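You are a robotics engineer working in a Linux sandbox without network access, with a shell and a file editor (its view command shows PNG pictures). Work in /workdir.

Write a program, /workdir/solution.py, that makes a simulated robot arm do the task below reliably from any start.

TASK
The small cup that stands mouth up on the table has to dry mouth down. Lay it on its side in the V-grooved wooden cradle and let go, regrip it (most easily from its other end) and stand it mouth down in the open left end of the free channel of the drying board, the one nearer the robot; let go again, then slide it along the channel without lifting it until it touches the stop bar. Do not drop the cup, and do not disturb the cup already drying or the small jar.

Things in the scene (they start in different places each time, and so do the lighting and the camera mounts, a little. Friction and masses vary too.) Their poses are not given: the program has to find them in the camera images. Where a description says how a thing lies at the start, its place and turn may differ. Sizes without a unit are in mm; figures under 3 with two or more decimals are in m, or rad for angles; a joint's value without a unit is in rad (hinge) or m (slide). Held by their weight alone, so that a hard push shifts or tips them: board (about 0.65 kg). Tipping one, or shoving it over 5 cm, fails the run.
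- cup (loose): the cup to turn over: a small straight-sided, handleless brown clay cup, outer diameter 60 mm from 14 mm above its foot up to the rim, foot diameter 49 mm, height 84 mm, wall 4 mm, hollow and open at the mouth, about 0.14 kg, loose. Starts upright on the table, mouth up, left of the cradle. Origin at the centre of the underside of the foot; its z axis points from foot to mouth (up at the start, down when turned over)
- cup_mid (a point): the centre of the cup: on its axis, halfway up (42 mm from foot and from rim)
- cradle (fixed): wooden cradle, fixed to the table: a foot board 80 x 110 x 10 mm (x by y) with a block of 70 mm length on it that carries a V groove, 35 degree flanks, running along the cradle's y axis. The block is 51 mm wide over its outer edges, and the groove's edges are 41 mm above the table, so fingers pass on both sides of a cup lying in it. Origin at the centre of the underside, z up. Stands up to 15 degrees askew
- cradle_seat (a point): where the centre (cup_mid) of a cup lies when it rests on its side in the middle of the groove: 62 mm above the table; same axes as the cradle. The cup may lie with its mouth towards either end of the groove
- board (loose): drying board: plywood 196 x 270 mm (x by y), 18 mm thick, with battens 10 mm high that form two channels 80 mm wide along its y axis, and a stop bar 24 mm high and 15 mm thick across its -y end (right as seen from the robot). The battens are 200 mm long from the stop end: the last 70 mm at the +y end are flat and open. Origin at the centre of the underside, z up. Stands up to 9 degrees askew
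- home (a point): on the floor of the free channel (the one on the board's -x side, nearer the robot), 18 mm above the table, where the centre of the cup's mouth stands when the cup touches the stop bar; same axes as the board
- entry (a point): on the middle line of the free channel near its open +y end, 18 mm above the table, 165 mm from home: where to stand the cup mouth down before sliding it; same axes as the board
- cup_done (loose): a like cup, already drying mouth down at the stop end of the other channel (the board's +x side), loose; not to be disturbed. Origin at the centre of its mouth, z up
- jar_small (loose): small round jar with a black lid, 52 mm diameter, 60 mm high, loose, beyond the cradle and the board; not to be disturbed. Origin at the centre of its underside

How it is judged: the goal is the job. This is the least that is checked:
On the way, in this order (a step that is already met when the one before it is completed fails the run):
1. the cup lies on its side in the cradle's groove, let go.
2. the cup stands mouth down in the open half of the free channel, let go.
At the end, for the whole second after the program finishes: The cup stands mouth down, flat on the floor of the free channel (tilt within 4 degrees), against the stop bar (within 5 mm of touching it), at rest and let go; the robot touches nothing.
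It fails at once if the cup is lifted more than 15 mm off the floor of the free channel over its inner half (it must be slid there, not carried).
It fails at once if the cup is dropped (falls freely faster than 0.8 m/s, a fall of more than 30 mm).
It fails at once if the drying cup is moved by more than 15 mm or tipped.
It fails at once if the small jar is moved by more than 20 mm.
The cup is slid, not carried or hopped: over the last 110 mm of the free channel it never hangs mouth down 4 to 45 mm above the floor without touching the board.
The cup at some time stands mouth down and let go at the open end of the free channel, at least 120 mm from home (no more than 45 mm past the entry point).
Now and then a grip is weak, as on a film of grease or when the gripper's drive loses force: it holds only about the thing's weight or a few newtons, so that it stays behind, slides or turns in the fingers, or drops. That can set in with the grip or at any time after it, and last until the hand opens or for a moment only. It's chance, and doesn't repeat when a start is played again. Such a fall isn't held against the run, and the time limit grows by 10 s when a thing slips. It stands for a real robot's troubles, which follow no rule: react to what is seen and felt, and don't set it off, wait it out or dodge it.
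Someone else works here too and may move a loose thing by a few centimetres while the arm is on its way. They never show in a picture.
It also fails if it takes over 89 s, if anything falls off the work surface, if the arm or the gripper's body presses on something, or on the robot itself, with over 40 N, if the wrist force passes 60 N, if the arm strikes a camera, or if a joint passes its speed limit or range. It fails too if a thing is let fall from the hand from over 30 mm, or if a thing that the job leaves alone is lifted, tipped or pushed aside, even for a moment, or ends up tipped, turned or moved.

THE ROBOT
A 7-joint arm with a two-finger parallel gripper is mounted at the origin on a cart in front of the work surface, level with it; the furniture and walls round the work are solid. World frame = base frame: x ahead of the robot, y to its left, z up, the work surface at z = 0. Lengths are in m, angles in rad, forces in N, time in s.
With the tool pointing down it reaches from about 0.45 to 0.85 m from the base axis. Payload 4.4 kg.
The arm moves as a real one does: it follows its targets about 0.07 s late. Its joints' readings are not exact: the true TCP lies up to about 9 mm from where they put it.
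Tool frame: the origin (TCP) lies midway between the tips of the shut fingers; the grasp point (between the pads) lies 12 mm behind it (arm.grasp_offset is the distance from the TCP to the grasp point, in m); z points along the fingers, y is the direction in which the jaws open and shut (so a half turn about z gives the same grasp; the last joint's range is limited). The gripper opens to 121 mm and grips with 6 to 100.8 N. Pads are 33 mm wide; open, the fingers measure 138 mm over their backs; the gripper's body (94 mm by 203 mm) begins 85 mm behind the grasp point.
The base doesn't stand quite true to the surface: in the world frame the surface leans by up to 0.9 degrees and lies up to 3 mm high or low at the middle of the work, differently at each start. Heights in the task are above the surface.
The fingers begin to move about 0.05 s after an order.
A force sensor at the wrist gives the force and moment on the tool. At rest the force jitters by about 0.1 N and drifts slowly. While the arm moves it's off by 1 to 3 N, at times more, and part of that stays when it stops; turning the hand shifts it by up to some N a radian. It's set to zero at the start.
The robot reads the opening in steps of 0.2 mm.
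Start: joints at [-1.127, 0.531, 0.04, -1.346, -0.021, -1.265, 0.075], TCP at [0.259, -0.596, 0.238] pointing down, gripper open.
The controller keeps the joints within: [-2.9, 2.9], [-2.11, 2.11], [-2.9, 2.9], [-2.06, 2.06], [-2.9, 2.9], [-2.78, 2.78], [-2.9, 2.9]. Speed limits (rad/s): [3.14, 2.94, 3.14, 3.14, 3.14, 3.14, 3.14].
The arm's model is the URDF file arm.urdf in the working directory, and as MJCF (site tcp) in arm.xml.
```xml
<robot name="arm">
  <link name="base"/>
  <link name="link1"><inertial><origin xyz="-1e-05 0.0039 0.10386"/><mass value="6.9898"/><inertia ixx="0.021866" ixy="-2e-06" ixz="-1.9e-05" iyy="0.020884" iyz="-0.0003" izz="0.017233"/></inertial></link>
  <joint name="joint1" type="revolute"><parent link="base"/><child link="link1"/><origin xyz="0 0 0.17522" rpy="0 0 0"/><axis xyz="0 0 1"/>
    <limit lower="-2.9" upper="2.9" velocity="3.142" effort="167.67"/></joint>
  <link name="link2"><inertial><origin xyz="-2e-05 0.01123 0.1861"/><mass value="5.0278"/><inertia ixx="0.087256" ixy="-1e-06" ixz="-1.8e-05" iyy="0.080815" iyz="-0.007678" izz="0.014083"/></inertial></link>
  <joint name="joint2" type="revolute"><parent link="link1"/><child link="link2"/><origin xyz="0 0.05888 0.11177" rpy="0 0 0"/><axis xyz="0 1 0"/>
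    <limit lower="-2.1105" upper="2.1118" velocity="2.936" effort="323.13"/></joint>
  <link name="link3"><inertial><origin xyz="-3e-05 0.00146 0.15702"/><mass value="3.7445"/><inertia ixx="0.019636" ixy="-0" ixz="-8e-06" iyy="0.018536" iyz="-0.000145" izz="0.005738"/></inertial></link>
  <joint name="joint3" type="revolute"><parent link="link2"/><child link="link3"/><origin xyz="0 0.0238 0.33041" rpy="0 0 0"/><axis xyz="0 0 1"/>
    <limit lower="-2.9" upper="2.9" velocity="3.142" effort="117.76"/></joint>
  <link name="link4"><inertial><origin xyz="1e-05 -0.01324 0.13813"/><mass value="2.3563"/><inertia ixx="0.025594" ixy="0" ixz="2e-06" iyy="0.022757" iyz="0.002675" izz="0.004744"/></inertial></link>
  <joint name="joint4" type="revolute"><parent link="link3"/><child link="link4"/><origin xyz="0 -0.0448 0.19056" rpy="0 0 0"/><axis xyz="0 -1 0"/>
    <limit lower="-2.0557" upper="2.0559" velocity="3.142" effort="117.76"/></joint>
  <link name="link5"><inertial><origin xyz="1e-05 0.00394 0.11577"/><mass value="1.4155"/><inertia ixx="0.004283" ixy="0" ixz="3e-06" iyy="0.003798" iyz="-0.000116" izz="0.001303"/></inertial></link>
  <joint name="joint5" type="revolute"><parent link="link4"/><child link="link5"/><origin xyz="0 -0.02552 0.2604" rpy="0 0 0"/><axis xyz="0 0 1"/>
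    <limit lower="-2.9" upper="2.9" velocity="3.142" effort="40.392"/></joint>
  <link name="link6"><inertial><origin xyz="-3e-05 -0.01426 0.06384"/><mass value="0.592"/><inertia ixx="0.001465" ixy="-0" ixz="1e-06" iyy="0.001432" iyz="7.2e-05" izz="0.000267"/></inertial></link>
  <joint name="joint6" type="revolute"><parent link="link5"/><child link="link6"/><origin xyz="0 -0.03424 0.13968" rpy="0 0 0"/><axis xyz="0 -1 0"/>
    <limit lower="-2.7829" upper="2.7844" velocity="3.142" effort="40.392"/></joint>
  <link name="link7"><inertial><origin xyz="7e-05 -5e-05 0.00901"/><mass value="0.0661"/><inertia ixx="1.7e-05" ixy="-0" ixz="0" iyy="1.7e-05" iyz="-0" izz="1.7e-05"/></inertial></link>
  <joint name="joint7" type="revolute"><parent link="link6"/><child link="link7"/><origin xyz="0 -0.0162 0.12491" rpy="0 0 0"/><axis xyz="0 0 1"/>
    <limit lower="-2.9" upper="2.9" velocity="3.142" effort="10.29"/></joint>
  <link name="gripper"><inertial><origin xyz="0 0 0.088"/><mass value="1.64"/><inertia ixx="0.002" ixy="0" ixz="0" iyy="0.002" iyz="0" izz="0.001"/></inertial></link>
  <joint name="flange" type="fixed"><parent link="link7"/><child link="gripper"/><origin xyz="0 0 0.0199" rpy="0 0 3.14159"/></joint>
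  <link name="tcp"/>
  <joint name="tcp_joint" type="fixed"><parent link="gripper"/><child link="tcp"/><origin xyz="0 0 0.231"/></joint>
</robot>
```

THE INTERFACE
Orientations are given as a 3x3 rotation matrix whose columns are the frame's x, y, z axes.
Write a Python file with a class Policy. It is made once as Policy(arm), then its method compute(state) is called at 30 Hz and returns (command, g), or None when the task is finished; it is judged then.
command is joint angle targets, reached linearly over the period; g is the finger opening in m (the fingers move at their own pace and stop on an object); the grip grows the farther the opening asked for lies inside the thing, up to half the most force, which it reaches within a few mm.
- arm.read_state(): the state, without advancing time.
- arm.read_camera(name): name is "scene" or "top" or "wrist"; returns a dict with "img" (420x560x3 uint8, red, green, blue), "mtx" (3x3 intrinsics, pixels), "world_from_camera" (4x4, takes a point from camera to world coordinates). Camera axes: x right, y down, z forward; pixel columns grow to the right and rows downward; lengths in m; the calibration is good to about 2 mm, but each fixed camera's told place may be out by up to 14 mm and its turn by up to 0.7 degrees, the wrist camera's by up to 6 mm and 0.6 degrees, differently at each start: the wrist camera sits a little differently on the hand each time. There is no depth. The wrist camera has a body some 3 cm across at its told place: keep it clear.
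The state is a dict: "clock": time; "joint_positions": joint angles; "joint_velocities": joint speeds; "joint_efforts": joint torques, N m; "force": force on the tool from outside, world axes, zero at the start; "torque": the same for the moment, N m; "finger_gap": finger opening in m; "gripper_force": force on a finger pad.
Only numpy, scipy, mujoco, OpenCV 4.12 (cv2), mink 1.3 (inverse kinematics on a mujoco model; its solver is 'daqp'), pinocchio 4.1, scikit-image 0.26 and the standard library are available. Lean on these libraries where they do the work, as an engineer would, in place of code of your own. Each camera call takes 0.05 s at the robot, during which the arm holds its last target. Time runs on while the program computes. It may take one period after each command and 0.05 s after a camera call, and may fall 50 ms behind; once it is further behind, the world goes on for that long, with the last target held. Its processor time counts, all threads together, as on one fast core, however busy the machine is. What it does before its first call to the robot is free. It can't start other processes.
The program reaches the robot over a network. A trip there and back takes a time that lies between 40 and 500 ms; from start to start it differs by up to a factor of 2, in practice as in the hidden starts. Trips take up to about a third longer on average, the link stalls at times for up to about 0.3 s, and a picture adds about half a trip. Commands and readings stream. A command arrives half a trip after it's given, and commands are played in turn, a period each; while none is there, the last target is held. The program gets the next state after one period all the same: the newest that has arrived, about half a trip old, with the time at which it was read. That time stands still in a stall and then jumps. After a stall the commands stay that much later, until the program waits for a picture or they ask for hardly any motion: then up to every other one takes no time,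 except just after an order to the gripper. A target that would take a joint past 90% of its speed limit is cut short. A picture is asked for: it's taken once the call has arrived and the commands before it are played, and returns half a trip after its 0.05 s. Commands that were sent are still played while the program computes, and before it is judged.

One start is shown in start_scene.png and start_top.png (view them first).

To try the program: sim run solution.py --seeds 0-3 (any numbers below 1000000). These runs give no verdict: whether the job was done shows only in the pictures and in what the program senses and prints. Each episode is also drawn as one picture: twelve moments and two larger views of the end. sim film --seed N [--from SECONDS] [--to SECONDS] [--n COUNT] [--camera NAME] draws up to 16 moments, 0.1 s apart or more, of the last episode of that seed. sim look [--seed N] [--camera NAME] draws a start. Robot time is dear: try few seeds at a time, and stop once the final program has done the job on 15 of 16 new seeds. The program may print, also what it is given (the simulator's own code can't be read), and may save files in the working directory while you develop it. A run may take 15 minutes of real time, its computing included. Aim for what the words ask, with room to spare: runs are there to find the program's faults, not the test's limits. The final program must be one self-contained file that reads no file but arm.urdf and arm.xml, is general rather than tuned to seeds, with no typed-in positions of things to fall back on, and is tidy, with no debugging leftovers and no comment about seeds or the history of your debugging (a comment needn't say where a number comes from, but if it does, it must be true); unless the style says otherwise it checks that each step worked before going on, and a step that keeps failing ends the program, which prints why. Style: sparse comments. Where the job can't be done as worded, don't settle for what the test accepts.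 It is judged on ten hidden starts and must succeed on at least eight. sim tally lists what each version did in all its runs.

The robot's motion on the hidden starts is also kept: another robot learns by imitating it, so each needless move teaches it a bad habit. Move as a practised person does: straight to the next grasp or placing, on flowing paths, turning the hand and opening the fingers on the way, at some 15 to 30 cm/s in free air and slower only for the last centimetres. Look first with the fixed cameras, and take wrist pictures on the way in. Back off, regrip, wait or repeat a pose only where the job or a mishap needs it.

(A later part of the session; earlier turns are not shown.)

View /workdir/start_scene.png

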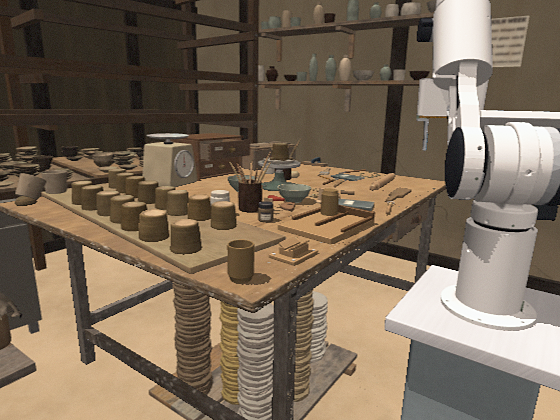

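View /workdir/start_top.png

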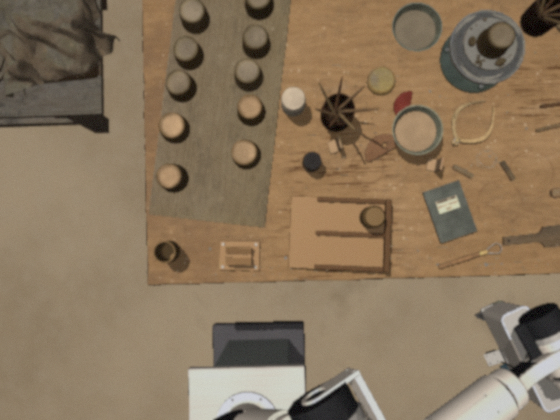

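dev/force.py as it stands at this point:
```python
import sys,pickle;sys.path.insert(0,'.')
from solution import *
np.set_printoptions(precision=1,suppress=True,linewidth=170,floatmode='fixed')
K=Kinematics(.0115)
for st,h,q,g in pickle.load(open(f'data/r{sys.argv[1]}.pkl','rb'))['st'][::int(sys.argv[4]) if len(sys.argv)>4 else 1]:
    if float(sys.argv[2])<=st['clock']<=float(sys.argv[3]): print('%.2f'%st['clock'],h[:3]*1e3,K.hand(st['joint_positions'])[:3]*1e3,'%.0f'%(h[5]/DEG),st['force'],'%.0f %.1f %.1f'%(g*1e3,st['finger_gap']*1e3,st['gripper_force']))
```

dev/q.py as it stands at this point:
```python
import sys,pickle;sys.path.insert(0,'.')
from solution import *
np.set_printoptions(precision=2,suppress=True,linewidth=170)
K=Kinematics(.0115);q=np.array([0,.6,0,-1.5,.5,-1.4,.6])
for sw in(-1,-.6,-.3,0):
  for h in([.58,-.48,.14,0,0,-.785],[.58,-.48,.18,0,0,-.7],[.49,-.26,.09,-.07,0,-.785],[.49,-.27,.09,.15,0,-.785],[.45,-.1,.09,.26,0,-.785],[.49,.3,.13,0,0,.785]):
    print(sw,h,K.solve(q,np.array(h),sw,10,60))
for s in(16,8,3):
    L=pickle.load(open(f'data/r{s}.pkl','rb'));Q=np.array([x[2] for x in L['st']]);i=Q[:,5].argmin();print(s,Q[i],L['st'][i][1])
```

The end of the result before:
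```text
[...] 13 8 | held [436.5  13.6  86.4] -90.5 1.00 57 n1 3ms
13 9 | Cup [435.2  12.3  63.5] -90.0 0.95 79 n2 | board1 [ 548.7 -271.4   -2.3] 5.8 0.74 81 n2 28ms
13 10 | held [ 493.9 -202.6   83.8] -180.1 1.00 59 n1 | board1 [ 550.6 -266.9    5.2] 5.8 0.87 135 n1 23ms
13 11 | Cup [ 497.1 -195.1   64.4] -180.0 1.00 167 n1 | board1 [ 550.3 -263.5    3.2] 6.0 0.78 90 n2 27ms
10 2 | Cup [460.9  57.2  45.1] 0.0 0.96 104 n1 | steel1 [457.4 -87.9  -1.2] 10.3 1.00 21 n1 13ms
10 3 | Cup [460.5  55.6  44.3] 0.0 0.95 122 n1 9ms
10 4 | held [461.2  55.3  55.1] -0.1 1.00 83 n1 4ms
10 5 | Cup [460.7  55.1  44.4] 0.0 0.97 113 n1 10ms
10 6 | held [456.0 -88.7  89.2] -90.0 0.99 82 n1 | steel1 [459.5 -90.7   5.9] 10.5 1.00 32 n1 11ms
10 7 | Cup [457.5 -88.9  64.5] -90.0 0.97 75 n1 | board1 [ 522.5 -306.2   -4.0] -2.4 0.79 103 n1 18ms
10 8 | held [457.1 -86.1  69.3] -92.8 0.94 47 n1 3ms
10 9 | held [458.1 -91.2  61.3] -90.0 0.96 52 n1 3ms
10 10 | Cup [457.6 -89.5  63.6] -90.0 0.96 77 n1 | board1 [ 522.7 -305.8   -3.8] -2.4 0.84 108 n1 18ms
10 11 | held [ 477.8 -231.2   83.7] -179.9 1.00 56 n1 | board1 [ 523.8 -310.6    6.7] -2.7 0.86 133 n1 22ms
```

```bash
cd /workdir; python - <<'E'
import pickle,numpy as np
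for s in(10,13,18,101):
    L=pickle.load(open(f'data/r{s}.pkl','rb'));x=max(L['st'],key=lambda x:np.linalg.norm(x[0]['force']));print(s,x[0]['clock'],x[0]['force'].round(1))
E
python dev/force.py 10 11.6 12.5; sed -n '/^class Policy/,$p' solution.py; awk 'length>120' solution.py
```

```text
10 12.3667 [ 0.8 -4.9 25.8]
13 11.0833 [-1.6 -2.9 14.2]
18 17.1333 [-6.4  4.5 23.8]
101 9.7833 [-4.5 -3.2 18.3]
11.60 [458.6 -88.6  70.5] [458.6 -86.3  85.4] -45 [0.3 0.1 0.2] 50 58.3 50.3
11.62 [458.6 -88.6  70.1] [458.7 -86.8  83.4] -45 [ 0.3 -0.0 -0.0] 50 58.3 50.3
11.67 [458.6 -88.6  69.7] [458.7 -87.6  79.7] -45 [-0.0  0.1 -1.3] 50 58.3 50.3
11.70 [458.6 -88.6  69.3] [458.6 -88.0  76.8] -45 [ 0.1 -0.4 -1.7] 50 58.3 50.3
11.73 [458.6 -88.6  68.9] [458.3 -88.3  74.4] -45 [-0.1 -0.3 -1.8] 50 58.3 50.3
11.77 [458.6 -88.6  68.5] [458.2 -88.4  72.7] -45 [ 0.0 -0.0 -2.1] 50 58.3 50.3
11.80 [458.6 -88.6  68.1] [458.1 -88.5  71.7] -45 [-0.0  0.1 -2.0] 50 58.3 50.3
11.83 [458.6 -88.6  67.7] [458.1 -88.5  71.2] -45 [-0.2  0.1 -1.3] 50 58.3 50.3
11.87 [458.6 -88.6  67.3] [458.2 -88.5  71.0] -45 [-0.0  0.1 -1.2] 50 58.3 50.3
11.88 [458.6 -88.6  66.9] [458.3 -88.5  71.0] -45 [-0.1  0.1 -0.9] 50 58.3 50.3
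11.93 [458.6 -88.6  66.5] [458.5 -88.5  70.9] -45 [-0.1  0.1 -0.9] 50 58.3 50.3
11.97 [458.6 -88.6  66.1] [458.7 -88.5  70.8] -45 [ 0.2  0.1 -0.9] 50 58.3 50.3
12.00 [458.6 -88.6  65.7] [458.8 -88.5  70.6] -45 [-0.0 -0.1 -0.8] 50 58.3 50.3
12.03 [458.6 -88.6  65.3] [458.9 -88.6  70.4] -45 [-0.2 -0.0 -0.2] 50 58.3 50.3
12.05 [458.6 -88.6  70.9] [458.9 -88.5  70.3] -45 [-0.8 -0.1  1.7] 50 58.3 50.3
12.07 [458.6 -88.6  70.9] [458.8 -88.5  70.1] -45 [-1.9  0.2  3.6] 92 58.3 50.3
12.13 [458.6 -88.6  70.9] [458.4 -88.6  69.7] -45 [-3.6 -0.3  7.7] 92 58.3 50.3
12.17 [458.6 -88.6  70.9] [458.1 -88.7  69.5] -45 [-4.1 -0.9  9.2] 92 58.3 50.3
12.20 [458.6 -88.6  70.9] [458.0 -88.7  69.3] -45 [-1.8 -2.2 13.5] 92 58.3 50.3
12.22 [458.6 -88.6  70.9] [458.0 -88.7  69.3] -45 [-1.0 -3.2 15.8] 92 58.3 50.3
12.24 [458.6 -88.6  70.9] [458.0 -88.7  69.3] -45 [-1.0 -3.1 16.8] 92 58.3 50.3
12.29 [458.6 -88.6  70.9] [458.0 -88.7  69.3] -45 [-0.6 -3.5 20.0] 92 58.3 50.3
12.32 [458.6 -88.6  70.9] [458.0 -88.6  69.3] -45 [-0.3 -4.1 21.8] 92 58.3 50.3
12.37 [458.6 -88.6  70.9] [458.0 -88.6  69.2] -45 [ 0.8 -4.9 25.8] 92 58.3 50.3
12.40 [458.6 -88.6  70.9] [458.0 -88.6  69.2] -45 [ 2.0 -4.7 23.9] 92 58.3 50.3
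12.43 [458.6 -88.6  70.9] [458.1 -88.8  69.5] -45 [-2.2  1.5  1.0] 92 58.3 50.3
12.47 [458.6 -88.6  70.9] [458.5 -89.4  70.1] -45 [-0.7 -0.5  0.3] 92 58.8 0.0
12.49 [458.6 -88.6  70.9] [458.7 -89.6  70.6] -45 [ 0.1 -0.4  0.6] 92 61.0 0.0
class Policy:
    def __init__(self, arm):
        self.arm = arm
        self.kinematics = Kinematics(arm.grasp_offset)
        self.history = deque(maxlen=12)
        self.opening = WIDE
        self.held = None
        self.laid = self.entered = False
        self.script = self.run()

    def compute(self, state):
        self.state = state
        self.history.append(state)
        return next(self.script, None)

    def run(self):
        try:
            self.prepare()
            for attempt in range(MISHAPS_ALLOWED + 1):
                try:
                    if attempt:
                        yield from self.recover()
                    yield from self.work()
                    print(f"done: the cup stands mouth down, {1000 * self.from_home()[1]:.1f} mm from the stop bar")
                    return
                except Mishap as mishap:
                    print(f"{self.state['clock']:.1f} s: {mishap}")
            raise Failure("too many mishaps")
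        except Failure as failure:
            print(f"giving up: {failure}")

    def prepare(self):
        self.joints = np.array(self.state["joint_positions"])
        self.hand = self.kinematics.hand(self.joints)
        self.swivel = self.joints[2]
        self.board, self.cradle, self.cup = survey(self.arm.read_camera("top"))
        self.full_swivel, self.roll = self.kinematics.stance(self.joints, self.cradle)
        self.anchored = False

        # The pads show where the wrist camera really sits on the hand.
        shot = self.arm.read_camera("wrist")
        self.told_mount = np.linalg.inv(self.kinematics.tool(self.joints)) @ shot["world_from_camera"]
        view = View(shot, self.told_mount, box((-0.5, 0.5), (-0.5, 0.5), (0.3,)))
        fit = view.refine(pads(self.state["finger_gap"]), np.eye(4), [0.003] * 3 + [0.004] * 3)
        self.mount = np.linalg.inv(fit.pose) @ self.told_mount if fit.support > 0.5 else self.told_mount

    def work(self):
        while not self.ready_to_slide():
            if self.in_cradle() or (self.laid and self.cup[2, 2] < -0.9):
                yield from self.pick(INVERTED)
                yield from self.place(self.at_entry, self.see_board)
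            else:
                # A fallen cup goes in whichever way round suits the last joint's range.
                reverse = abs(self.cup[2, 2]) < STANDING and self.cup[:2, 2] @ [-0.5, 0.87] > 0
                pitch = -LYING if reverse else LYING
                yield from self.pick(pitch)
                yield from self.place(lambda: self.at_seat(pitch), self.see_cradle)
        yield from self.slide()

    def at_seat(self, pitch):
        return frame(apply(self.cradle, SEAT), yaw_of(self.cradle), pitch)

    def at_entry(self):
        return frame(apply(self.board, ENTRY + CUP_HALF * UP), yaw_of(self.board), INVERTED)

    def in_cradle(self):
        offset = np.abs(local(self.cradle, self.cup[:3, 3]) - SEAT)
        return all(offset < [0.011, 0.03, 0.014]) and abs(self.cup[:3, 2] @ self.cradle[:3, 1]) > 0.97

    def from_home(self):
        return local(self.board, self.cup[:3, 3]) - HOME - CUP_HALF * UP

    def ready_to_slide(self):
        across, along, _ = self.from_home()
        return (self.laid and self.cup[2, 2] < -STANDING and abs(across) < 0.013
                and (-0.01 if self.entered else 0.13) < along < 0.2)

    # Looking

    def look(self):
        shot = self.arm.read_camera("wrist")
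        self.state = self.arm.read_state()
        tool = shot["world_from_camera"] @ np.linalg.inv(self.told_mount)
        blockers = [apply(tool, part) for part in gripper_parts(self.state["finger_gap"])]
        return View(shot, tool @ self.mount, bench_patch(self.cradle), blockers)

    def cup_body(self):
        return apply(self.cup, CUP.parts[0])

    def see_cradle(self, view):
        reach = 0.012 if self.anchored else 0.04
        _, pose = view.search(SCREWS, [self.cradle], (reach, reach), [self.cup_body()])[0]
        fit = view.refine(SCREWS, pose, [0.006, 0.006, 0.005, 0, 0, 0.015], spans=(5, 3, 3),
                          blockers=[self.cup_body(), apply(pose, BLOCK)])
        if fit.edges < 14 or fit.support < 0.6:
            return False
        if not self.anchored:
            # The top camera's error is much the same at the board.
            self.board[:2, 3] += (fit.pose - self.cradle)[:2, 3]
            self.anchored = True
        self.cradle = fit.pose
        return True

    def see_board(self, view):
        def fit_from(pose):
            return view.refine(BATTENS, pose, [0.01, 0.01, 0.005, 0.004, 0.004, 0.02], spans=(24, 16, 8, 4, 3),
                               blockers=[self.cup_body(), apply(pose, DRYING_CUP)])

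        centre, yaw = self.board[:3, 3], yaw_of(self.board)
        fit = fit_from(frame(centre, yaw))
        turns = (0,) if fit.support > 0.45 else range(-12, 13, 4)
        _, pose = view.search(BATTENS, [frame(centre, yaw + a * DEG) if a else fit.pose for a in turns],
                              (0.045, 0.045), [self.cup_body()])[0]
        if np.abs(pose - fit.pose).max() > 0.008:
            moved = fit_from(pose)
            if moved.support > fit.support + 0.04:
                fit = moved
        if fit.edges < 30 or fit.support < 0.3:
            return False
        self.board = fit.pose
        return True

    def is_the_cup(self, fit):
        from_drying_cup = np.linalg.norm(local(self.board, fit.pose[:3, 3])[:2] - HOME[:2] * [-1, 1])
        lowest = apply(fit.pose, CUP.parts[0])[:, 2].min()
        return fit.edges > 25 and fit.support > 0.5 and from_drying_cup > 0.055 and -0.018 < lowest < 0.055

    def see_cup(self, view, reach=0.05):
        """Update the pose of the resting cup, which may have been moved a little."""
        standing = abs(self.cup[2, 2]) > STANDING
        lean = 0 if standing or self.in_cradle() else 0.05
        slack = [0.01, 0.01, 0.005, lean, lean, 0 if standing else 0.1]
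        blockers = [apply(self.board, DRYING_CUP)]
        _, pose = view.search(CUP, [self.cup], (reach, reach), blockers)[0]
        fit = view.refine(CUP, pose, slack, blockers=blockers)
        if fit.support < 0.7:
            fit = max(fit, view.refine(CUP, self.cup, slack, blockers=blockers), key=lambda f: f.edges)
        if not self.is_the_cup(fit):
            raise Mishap("the cup is not where it was expected")
        self.cup = fit.pose
        self.laid = self.laid or self.in_cradle()

    def see_held_cup(self, view):
        """Update how the cup sits between the pads; it may have slid or turned."""
        def fit_from(pose):
            return view.refine(CUP, pose, [0.001, 0.004, 0.004, 0.04, 0, 0], axes=hand[:3, :3])

        hand = view.pose @ np.linalg.inv(self.kinematics.tool_in_hand @ self.mount)
        fit = fit_from(hand @ self.held)
        if fit.support < 0.75:
            guesses = [hand @ self.held @ frame([0, 0, 0], 0, a * DEG) for a in range(-105, 106, 15)]
            matches = [pose for _, pose in view.search(CUP, guesses, (0.002, 0.05))[:5]]
            sunk = [frame([0, 0, -depth]) @ hand @ self.held for depth in (0.012, 0.024, 0.036)]
            for pose in sunk + matches:
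                other = fit_from(fit_from(pose).pose)
                if other.edges > 40 and other.support > fit.support + 0.05:
                    fit = other
        if fit.support > 0.45:
            held = np.linalg.inv(hand) @ fit.pose
            # The grasp itself tells the angle better than the picture does, unless the cup has turned.
            turn = wrap(pitch_of(held) - pitch_of(self.held))
            self.held = frame(held[:3, 3], 0, pitch_of(self.held) + turn * (abs(turn) > 2.5 * DEG))
        self.cup = hand @ self.held

    # Moving

    def command(self, hand):
        self.stride, self.hand = hand - self.hand, hand
        self.joints = self.kinematics.solve(self.joints, hand, self.swivel)
        yield self.joints, self.opening
        if self.held is not None and self.state["finger_gap"] < GRIP + 0.002:
            self.cup, self.held = hand_frame(hand - 10 * self.stride) @ self.held, None
            yield from self.abort("the cup slipped out of the fingers")

    def abort(self, reason):
        for stride in np.outer(np.linspace(0.8, 0.1, 5), self.stride):
            yield from self.command(self.hand + stride)
        raise Mishap(reason)

    def glide(self, *points, speed=CRUISE, end_speed=0.0, until=lambda: False):
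        """Move smoothly, drawn by the points, to the last one; tell whether it got there."""
        path = trajectory([self.hand, *points], speed, end_speed=end_speed)
        stretch = np.linalg.norm(apply(hand_frame(points[-1]), WRIST)[:2])
        if stretch > 0.83:
            raise Failure("the cup is out of reach")
        swivel = max(self.full_swivel, np.interp(stretch, [0.55, 0.85], [-1.15, 0.0]))
        swivels = self.swivel + (swivel - self.swivel) * np.sin(np.linspace(0, np.pi / 2, len(path))) ** 2
        limit = np.linalg.norm(self.state["force"]) + 15
        for i, (hand, self.swivel) in enumerate(zip(path, swivels)):
            yield from self.command(hand)
            if np.linalg.norm(self.state["force"]) > limit:
                for back in trajectory([hand, path[max(i - 12, 0)]], speed):
                    yield from self.command(back)
                raise Mishap("the hand bumped into something")
            if until():
                return False
        return True

    def swing(self, hand):
        """Turn the open hand about the cup, rising a little on the way."""
        yield from self.glide(shifted((self.hand + hand) / 2, 0.015 * abs(hand[5] - self.hand[5]) * UP), hand)

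    def creep(self, direction, distance, speed, touching):
        """Go on slowly until touching, holding still while the link stalls; tell whether it touched."""
        start, gone, tail = self.hand, 0.0, 0
        while tail < 6:
            if touching():
                reached = (self.kinematics.hand(self.state["joint_positions"]) - start)[:3] @ direction
                yield from self.command(shifted(start, direction * (reached - 0.0006)))
                return True
            if self.state["clock"] > self.history[-3]["clock"]:
                tail += gone >= distance
                gone = min(gone + speed * DT, distance)
            yield from self.command(shifted(start, direction * gone))
        return False

    def fingers(self, opening, done):
        self.opening = opening
        deadline = self.state["clock"] + 2.0
        while not done() and self.state["clock"] < deadline:
            yield from self.command(self.hand)

    def gripping(self):
        now, before = self.state, self.history[-3]
        return (now["finger_gap"] < 2 * CUP_RADIUS + 0.004 and now["clock"] > before["clock"]
                and abs(now["finger_gap"] - before["finger_gap"]) < 0.0005)

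    def weak_at_lift_off(self):
        """Further on, the place ahead is the safer one to put the cup down."""
        return self.state["gripper_force"] < FIRM and np.linalg.norm(self.hand[:2] - self.origin[:2, 3]) < 0.012

    def release(self):
        self.held = None
        yield from self.fingers(OPEN, lambda: self.state["finger_gap"] > 2 * CUP_RADIUS + 0.006)

    # Steps

    def grasp_for(self, goal_pitch):
        """A grasp across the cup that shares the coming turn evenly about the upright hand."""
        axis = self.cup[:3, 2]
        centre = self.cup[:3, 3] - 0.003 * axis
        roll = self.roll if self.in_cradle() else 0.0
        if abs(axis[2]) > STANDING:
            yaw, pitch = 0.0, UPRIGHT if axis[2] > 0 else INVERTED
        else:
            side = np.copysign(1, axis[1] if goal_pitch == INVERTED else goal_pitch)
            yaw, pitch = np.arctan2(-side * axis[0], side * axis[1]), side * np.arccos(axis[2])
            centre += (0.003 + 0.02 * roll) * UP
        return np.r_[centre, yaw, roll, wrap(pitch - goal_pitch) / 2]

    def pick(self, goal_pitch):
        if all(np.abs(self.from_home()[:2]) < [0.04, 0.08]):
            raise Failure("the cup fell into the inner half of the channel, where it may not be lifted")
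        grasp = self.grasp_for(goal_pitch)
        if np.linalg.norm((grasp - self.hand)[:3]) < 0.06:
            yield from self.swing(grasp)
        else:
            hover = shifted(grasp, 0.075 * hand_frame(grasp)[:3, 2] + 0.035 * UP)
            # A long way is bowed outwards, as the elbow cannot fold enough to pass near the base.
            bow = np.linalg.norm((hover - self.hand)[:2]) * np.array([0.26, 0, 0.04])
            yield from self.glide(shifted((self.hand + hover) / 2, bow), hover)
            view = self.look()
            self.see_cup(view, reach=0.075)
            if not self.anchored:
                self.see_cradle(view)
            grasp = self.grasp_for(goal_pitch)
            yield from self.glide(shifted(grasp, 0.06 * hand_frame(grasp)[:3, 2] + 0.02 * UP), grasp, speed=0.2)
        for _ in range(4):
            view = self.look()
            self.see_cup(view)
            if goal_pitch == INVERTED:
                if not self.laid:
                    raise Mishap("the cup does not lie in the groove")
                self.see_board(view)
            grasp = self.grasp_for(goal_pitch)
            if np.linalg.norm((grasp - self.hand)[:3]) > 0.012:
                yield from self.glide(grasp, speed=0.12)
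                continue
            self.opening = GRIP
            yield from self.glide(np.r_[grasp[:3], self.hand[3:]])
            yield from self.fingers(GRIP, self.gripping)
            if abs(self.state["finger_gap"] - 2 * CUP_RADIUS) < 0.005 and self.state["gripper_force"] > FIRM:
                break
            yield from self.fingers(OPEN, lambda: self.state["finger_gap"] > OPEN - 0.01)
        else:
            raise Mishap("the fingers get no firm grip on the cup")
        held = np.linalg.inv(hand_frame(self.hand)) @ self.cup
        self.held = frame(held[:3, 3] * [0, 1, 1], 0, np.arctan2(held[1, 2], held[2, 2]))
        self.origin = frame(self.cup[:3, 3], self.hand[3], self.hand[5] + pitch_of(self.held))

    def hand_for(self, cup):
        tilt = wrap(pitch_of(cup) - pitch_of(self.held))
        if abs(tilt) > 65 * DEG:
            raise Mishap("the cup turned in the fingers")
        return hand_with(self.held[:3, 3], cup[:3, 3], yaw_of(cup), 0.0, tilt)

    def place(self, goal, see_support):
        hover = shifted(self.hand_for(goal()), 0.03 * UP)
        lifted = shifted(self.hand, max(hover[2] + 0.03 - self.hand[2], 0.02) * UP)
        if not (yield from self.glide(lifted, lifted, shifted(hover, 0.03 * UP), hover, until=self.weak_at_lift_off)):
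            yield from self.abort("the grip went weak")
        yield from self.set_down(goal, see_support)

    def set_down(self, goal, see_support=lambda view: True):
        for _ in range(3):
            view = self.look()
            self.see_held_cup(view)
            seen = see_support(view)
            down = self.hand_for(goal())
            if seen and abs(down[5] - self.hand[5]) < 8 * DEG:
                break
            yield from self.glide(shifted(down, 0.03 * UP), speed=0.15)
        else:
            raise Mishap("the cup could not be lined up with its place")
        drop = self.hand[2] - down[2]
        if drop > 0.004:
            landed = max(self.state["force"][2], self.history[0]["force"][2]) + 2.5
            above = shifted(down, 0.0045 * UP)
            yield from self.glide(shifted(above, drop / 2 * UP), above, speed=0.08, end_speed=CREEP,
                                  until=lambda: self.state["force"][2] > landed + 2)
            if not (yield from self.creep(-UP, 0.014, CREEP, lambda: self.state["force"][2] > landed)):
                # A weak grip lets the cup slide instead of pushing back.
                self.see_held_cup(self.look())
                if self.cup[2, 3] > goal()[2, 3] + 0.006:
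                    raise Mishap("the cup did not touch down")
            self.cup = goal()
        yield from self.release()

    def behind(self, spot, roll):
        """The hand pose whose half-shut fingertips touch a cup standing at spot on the board."""
        lead = np.sqrt(CUP_RADIUS ** 2 - (FORK / 2) ** 2)
        touch = apply(self.board, [spot[0], spot[1] + lead, HOME[2] + PUSH_HEIGHT])
        return hand_with(FINGERTIP_EDGE, touch, yaw_of(self.board), roll, PUSH_TILT)

    def slide(self):
        start = self.behind(local(self.board, self.cup[:3, 3]) + [0, 0.014, 0], self.roll)
        yield from self.swing(start)
        for _ in range(4):
            view = self.look()
            self.see_cup(view)
            if not self.see_board(view) or not self.ready_to_slide():
                raise Mishap("the cup does not stand in the free channel")
            self.entered = True
            if self.from_home()[1] < 0.003:
                return
            spot, ahead = local(self.board, self.cup[:3, 3]), -self.board[:3, 1]
            touch, home = self.behind(spot, self.hand[4]), self.behind(HOME, 0.0)
            across, along, high = self.board[:3, :3].T @ (self.hand - touch)[:3]
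            if along < 0.006 or abs(across) > 0.008 or abs(high) > 0.012:
                yield from self.glide(shifted(touch, -0.012 * ahead), speed=0.12)
            yield from self.fingers(FORK, lambda: self.state["finger_gap"] < FORK + 0.012)
            yield from self.glide(touch, shifted(home, -0.001 * ahead), speed=0.13, end_speed=CREEP)
            # The board gives way too easily for the wrist sensor, but the pads feel the cup wedge between them.
            wedged = 2 * np.median([state["gripper_force"] for state in self.history]) + 0.1
            yield from self.creep(ahead, 0.008, 0.7 * CREEP, lambda: self.state["gripper_force"] > wedged)
            self.cup = frame(apply(self.board, HOME + CUP_HALF * UP), 0, INVERTED)
            yield from self.glide(shifted(self.hand, -0.015 * ahead), shifted(self.hand, 0.02 * (UP - ahead)))
        raise Failure("the cup does not reach the stop bar")

    def recover(self):
        """Put the cup back if it is still in the hand; otherwise rise and look for it."""
        if self.held is not None:
            if np.linalg.norm(self.hand[:2] - self.origin[:2, 3]) > 0.03:
                self.see_held_cup(self.look())
                hover = shifted(self.hand_for(self.origin), 0.03 * UP)
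                yield from self.glide(shifted(self.hand, 0.05 * UP), shifted(hover, 0.05 * UP), hover)
            yield from self.set_down(lambda: self.origin)
            return
        self.opening, self.full_swivel = WIDE, -1.1
        for spot in (self.cup[:3, 3], self.cradle[:3, 3] + [0, 0.1, 0], apply(self.board, ENTRY)):
            around = np.array([spot[0] + 0.01, spot[1], 0.0])
            lookout = np.r_[around + [0, 0.12, 0.18], 0, 0, 35 * DEG]
            yield from self.glide(shifted(self.hand, max(0.2 - self.hand[2], 0) * UP), lookout)
            previous = None
            for _ in range(12):
                cup = self.find_cup(self.look(), around)
                if cup is None:
                    break
                if previous is not None and np.linalg.norm((cup - previous)[:2, 3]) < 0.004:
                    self.cup, self.opening = cup, OPEN
                    return
                previous = cup
        raise Failure("the cup is nowhere to be seen")

    def find_cup(self, view, around):
        """The cup in whatever way it came to rest."""
        def resting(pose, height):
            on_board = all(np.abs(local(self.board, pose[:3, 3])[:2]) < [0.098, 0.135])
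            return view.on_level(view.project(pose[:3, 3]), height + on_board * HOME[2])

        def candidates(guesses):
            return [pose for score, pose in view.search(CUP, guesses, (0.13, 0.18), blockers)[:3] if score > 0.15]

        blockers = [apply(self.board, DRYING_CUP)]
        fits = []
        for pose in candidates([frame(around + CUP_HALF * UP, 0, pitch) for pitch in (UPRIGHT, INVERTED)]):
            pose[:3, 3] = resting(pose, CUP_HALF)
            fit = view.refine(CUP, pose, [0.02, 0.02, 0.006, 0, 0, 0], blockers=blockers)
            # Fitted the wrong way up, a standing cup floats or sinks.
            fits.append(fit._replace(misfit=fit.misfit + 10 * abs(fit.pose[2, 3] - pose[2, 3])))
        for pose in candidates([frame(around + 0.045 * UP, a * DEG, LYING) for a in range(0, 180, 15)]):
            for flip in (0, np.pi):
                start = frame(pose[:3, 3], yaw_of(pose) + flip, LYING)
                fits.append(view.refine(CUP, start, [0.02, 0.02, 0.02, 0.2, 0.2, 0.2], blockers=blockers,
                                        spans=(14, 10, 8, 6, 4, 3, 3)))
        fits = [fit for fit in fits if self.is_the_cup(fit) and fit.support > 0.62]
        return min(fits, key=lambda fit: fit.misfit).pose if fits else None
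            around = cv2.dilate(inside, np.ones((3, 3), np.uint8), iterations=2 + int(inside.sum() ** 0.5 / 20)) - inside
                x, y = np.clip(np.round(self.project(point) + step * normal), 0, np.array(self.size[::-1]) - 1).astype(int).T
            jacobian = slack * np.column_stack([((self.project(points + 1e-5 * motion) - pixels) * normals).sum(1) / 1e-5
                step = np.linalg.solve(jacobian.T * weight @ jacobian + np.eye(6), jacobian.T @ (weight * offset) - total)
```

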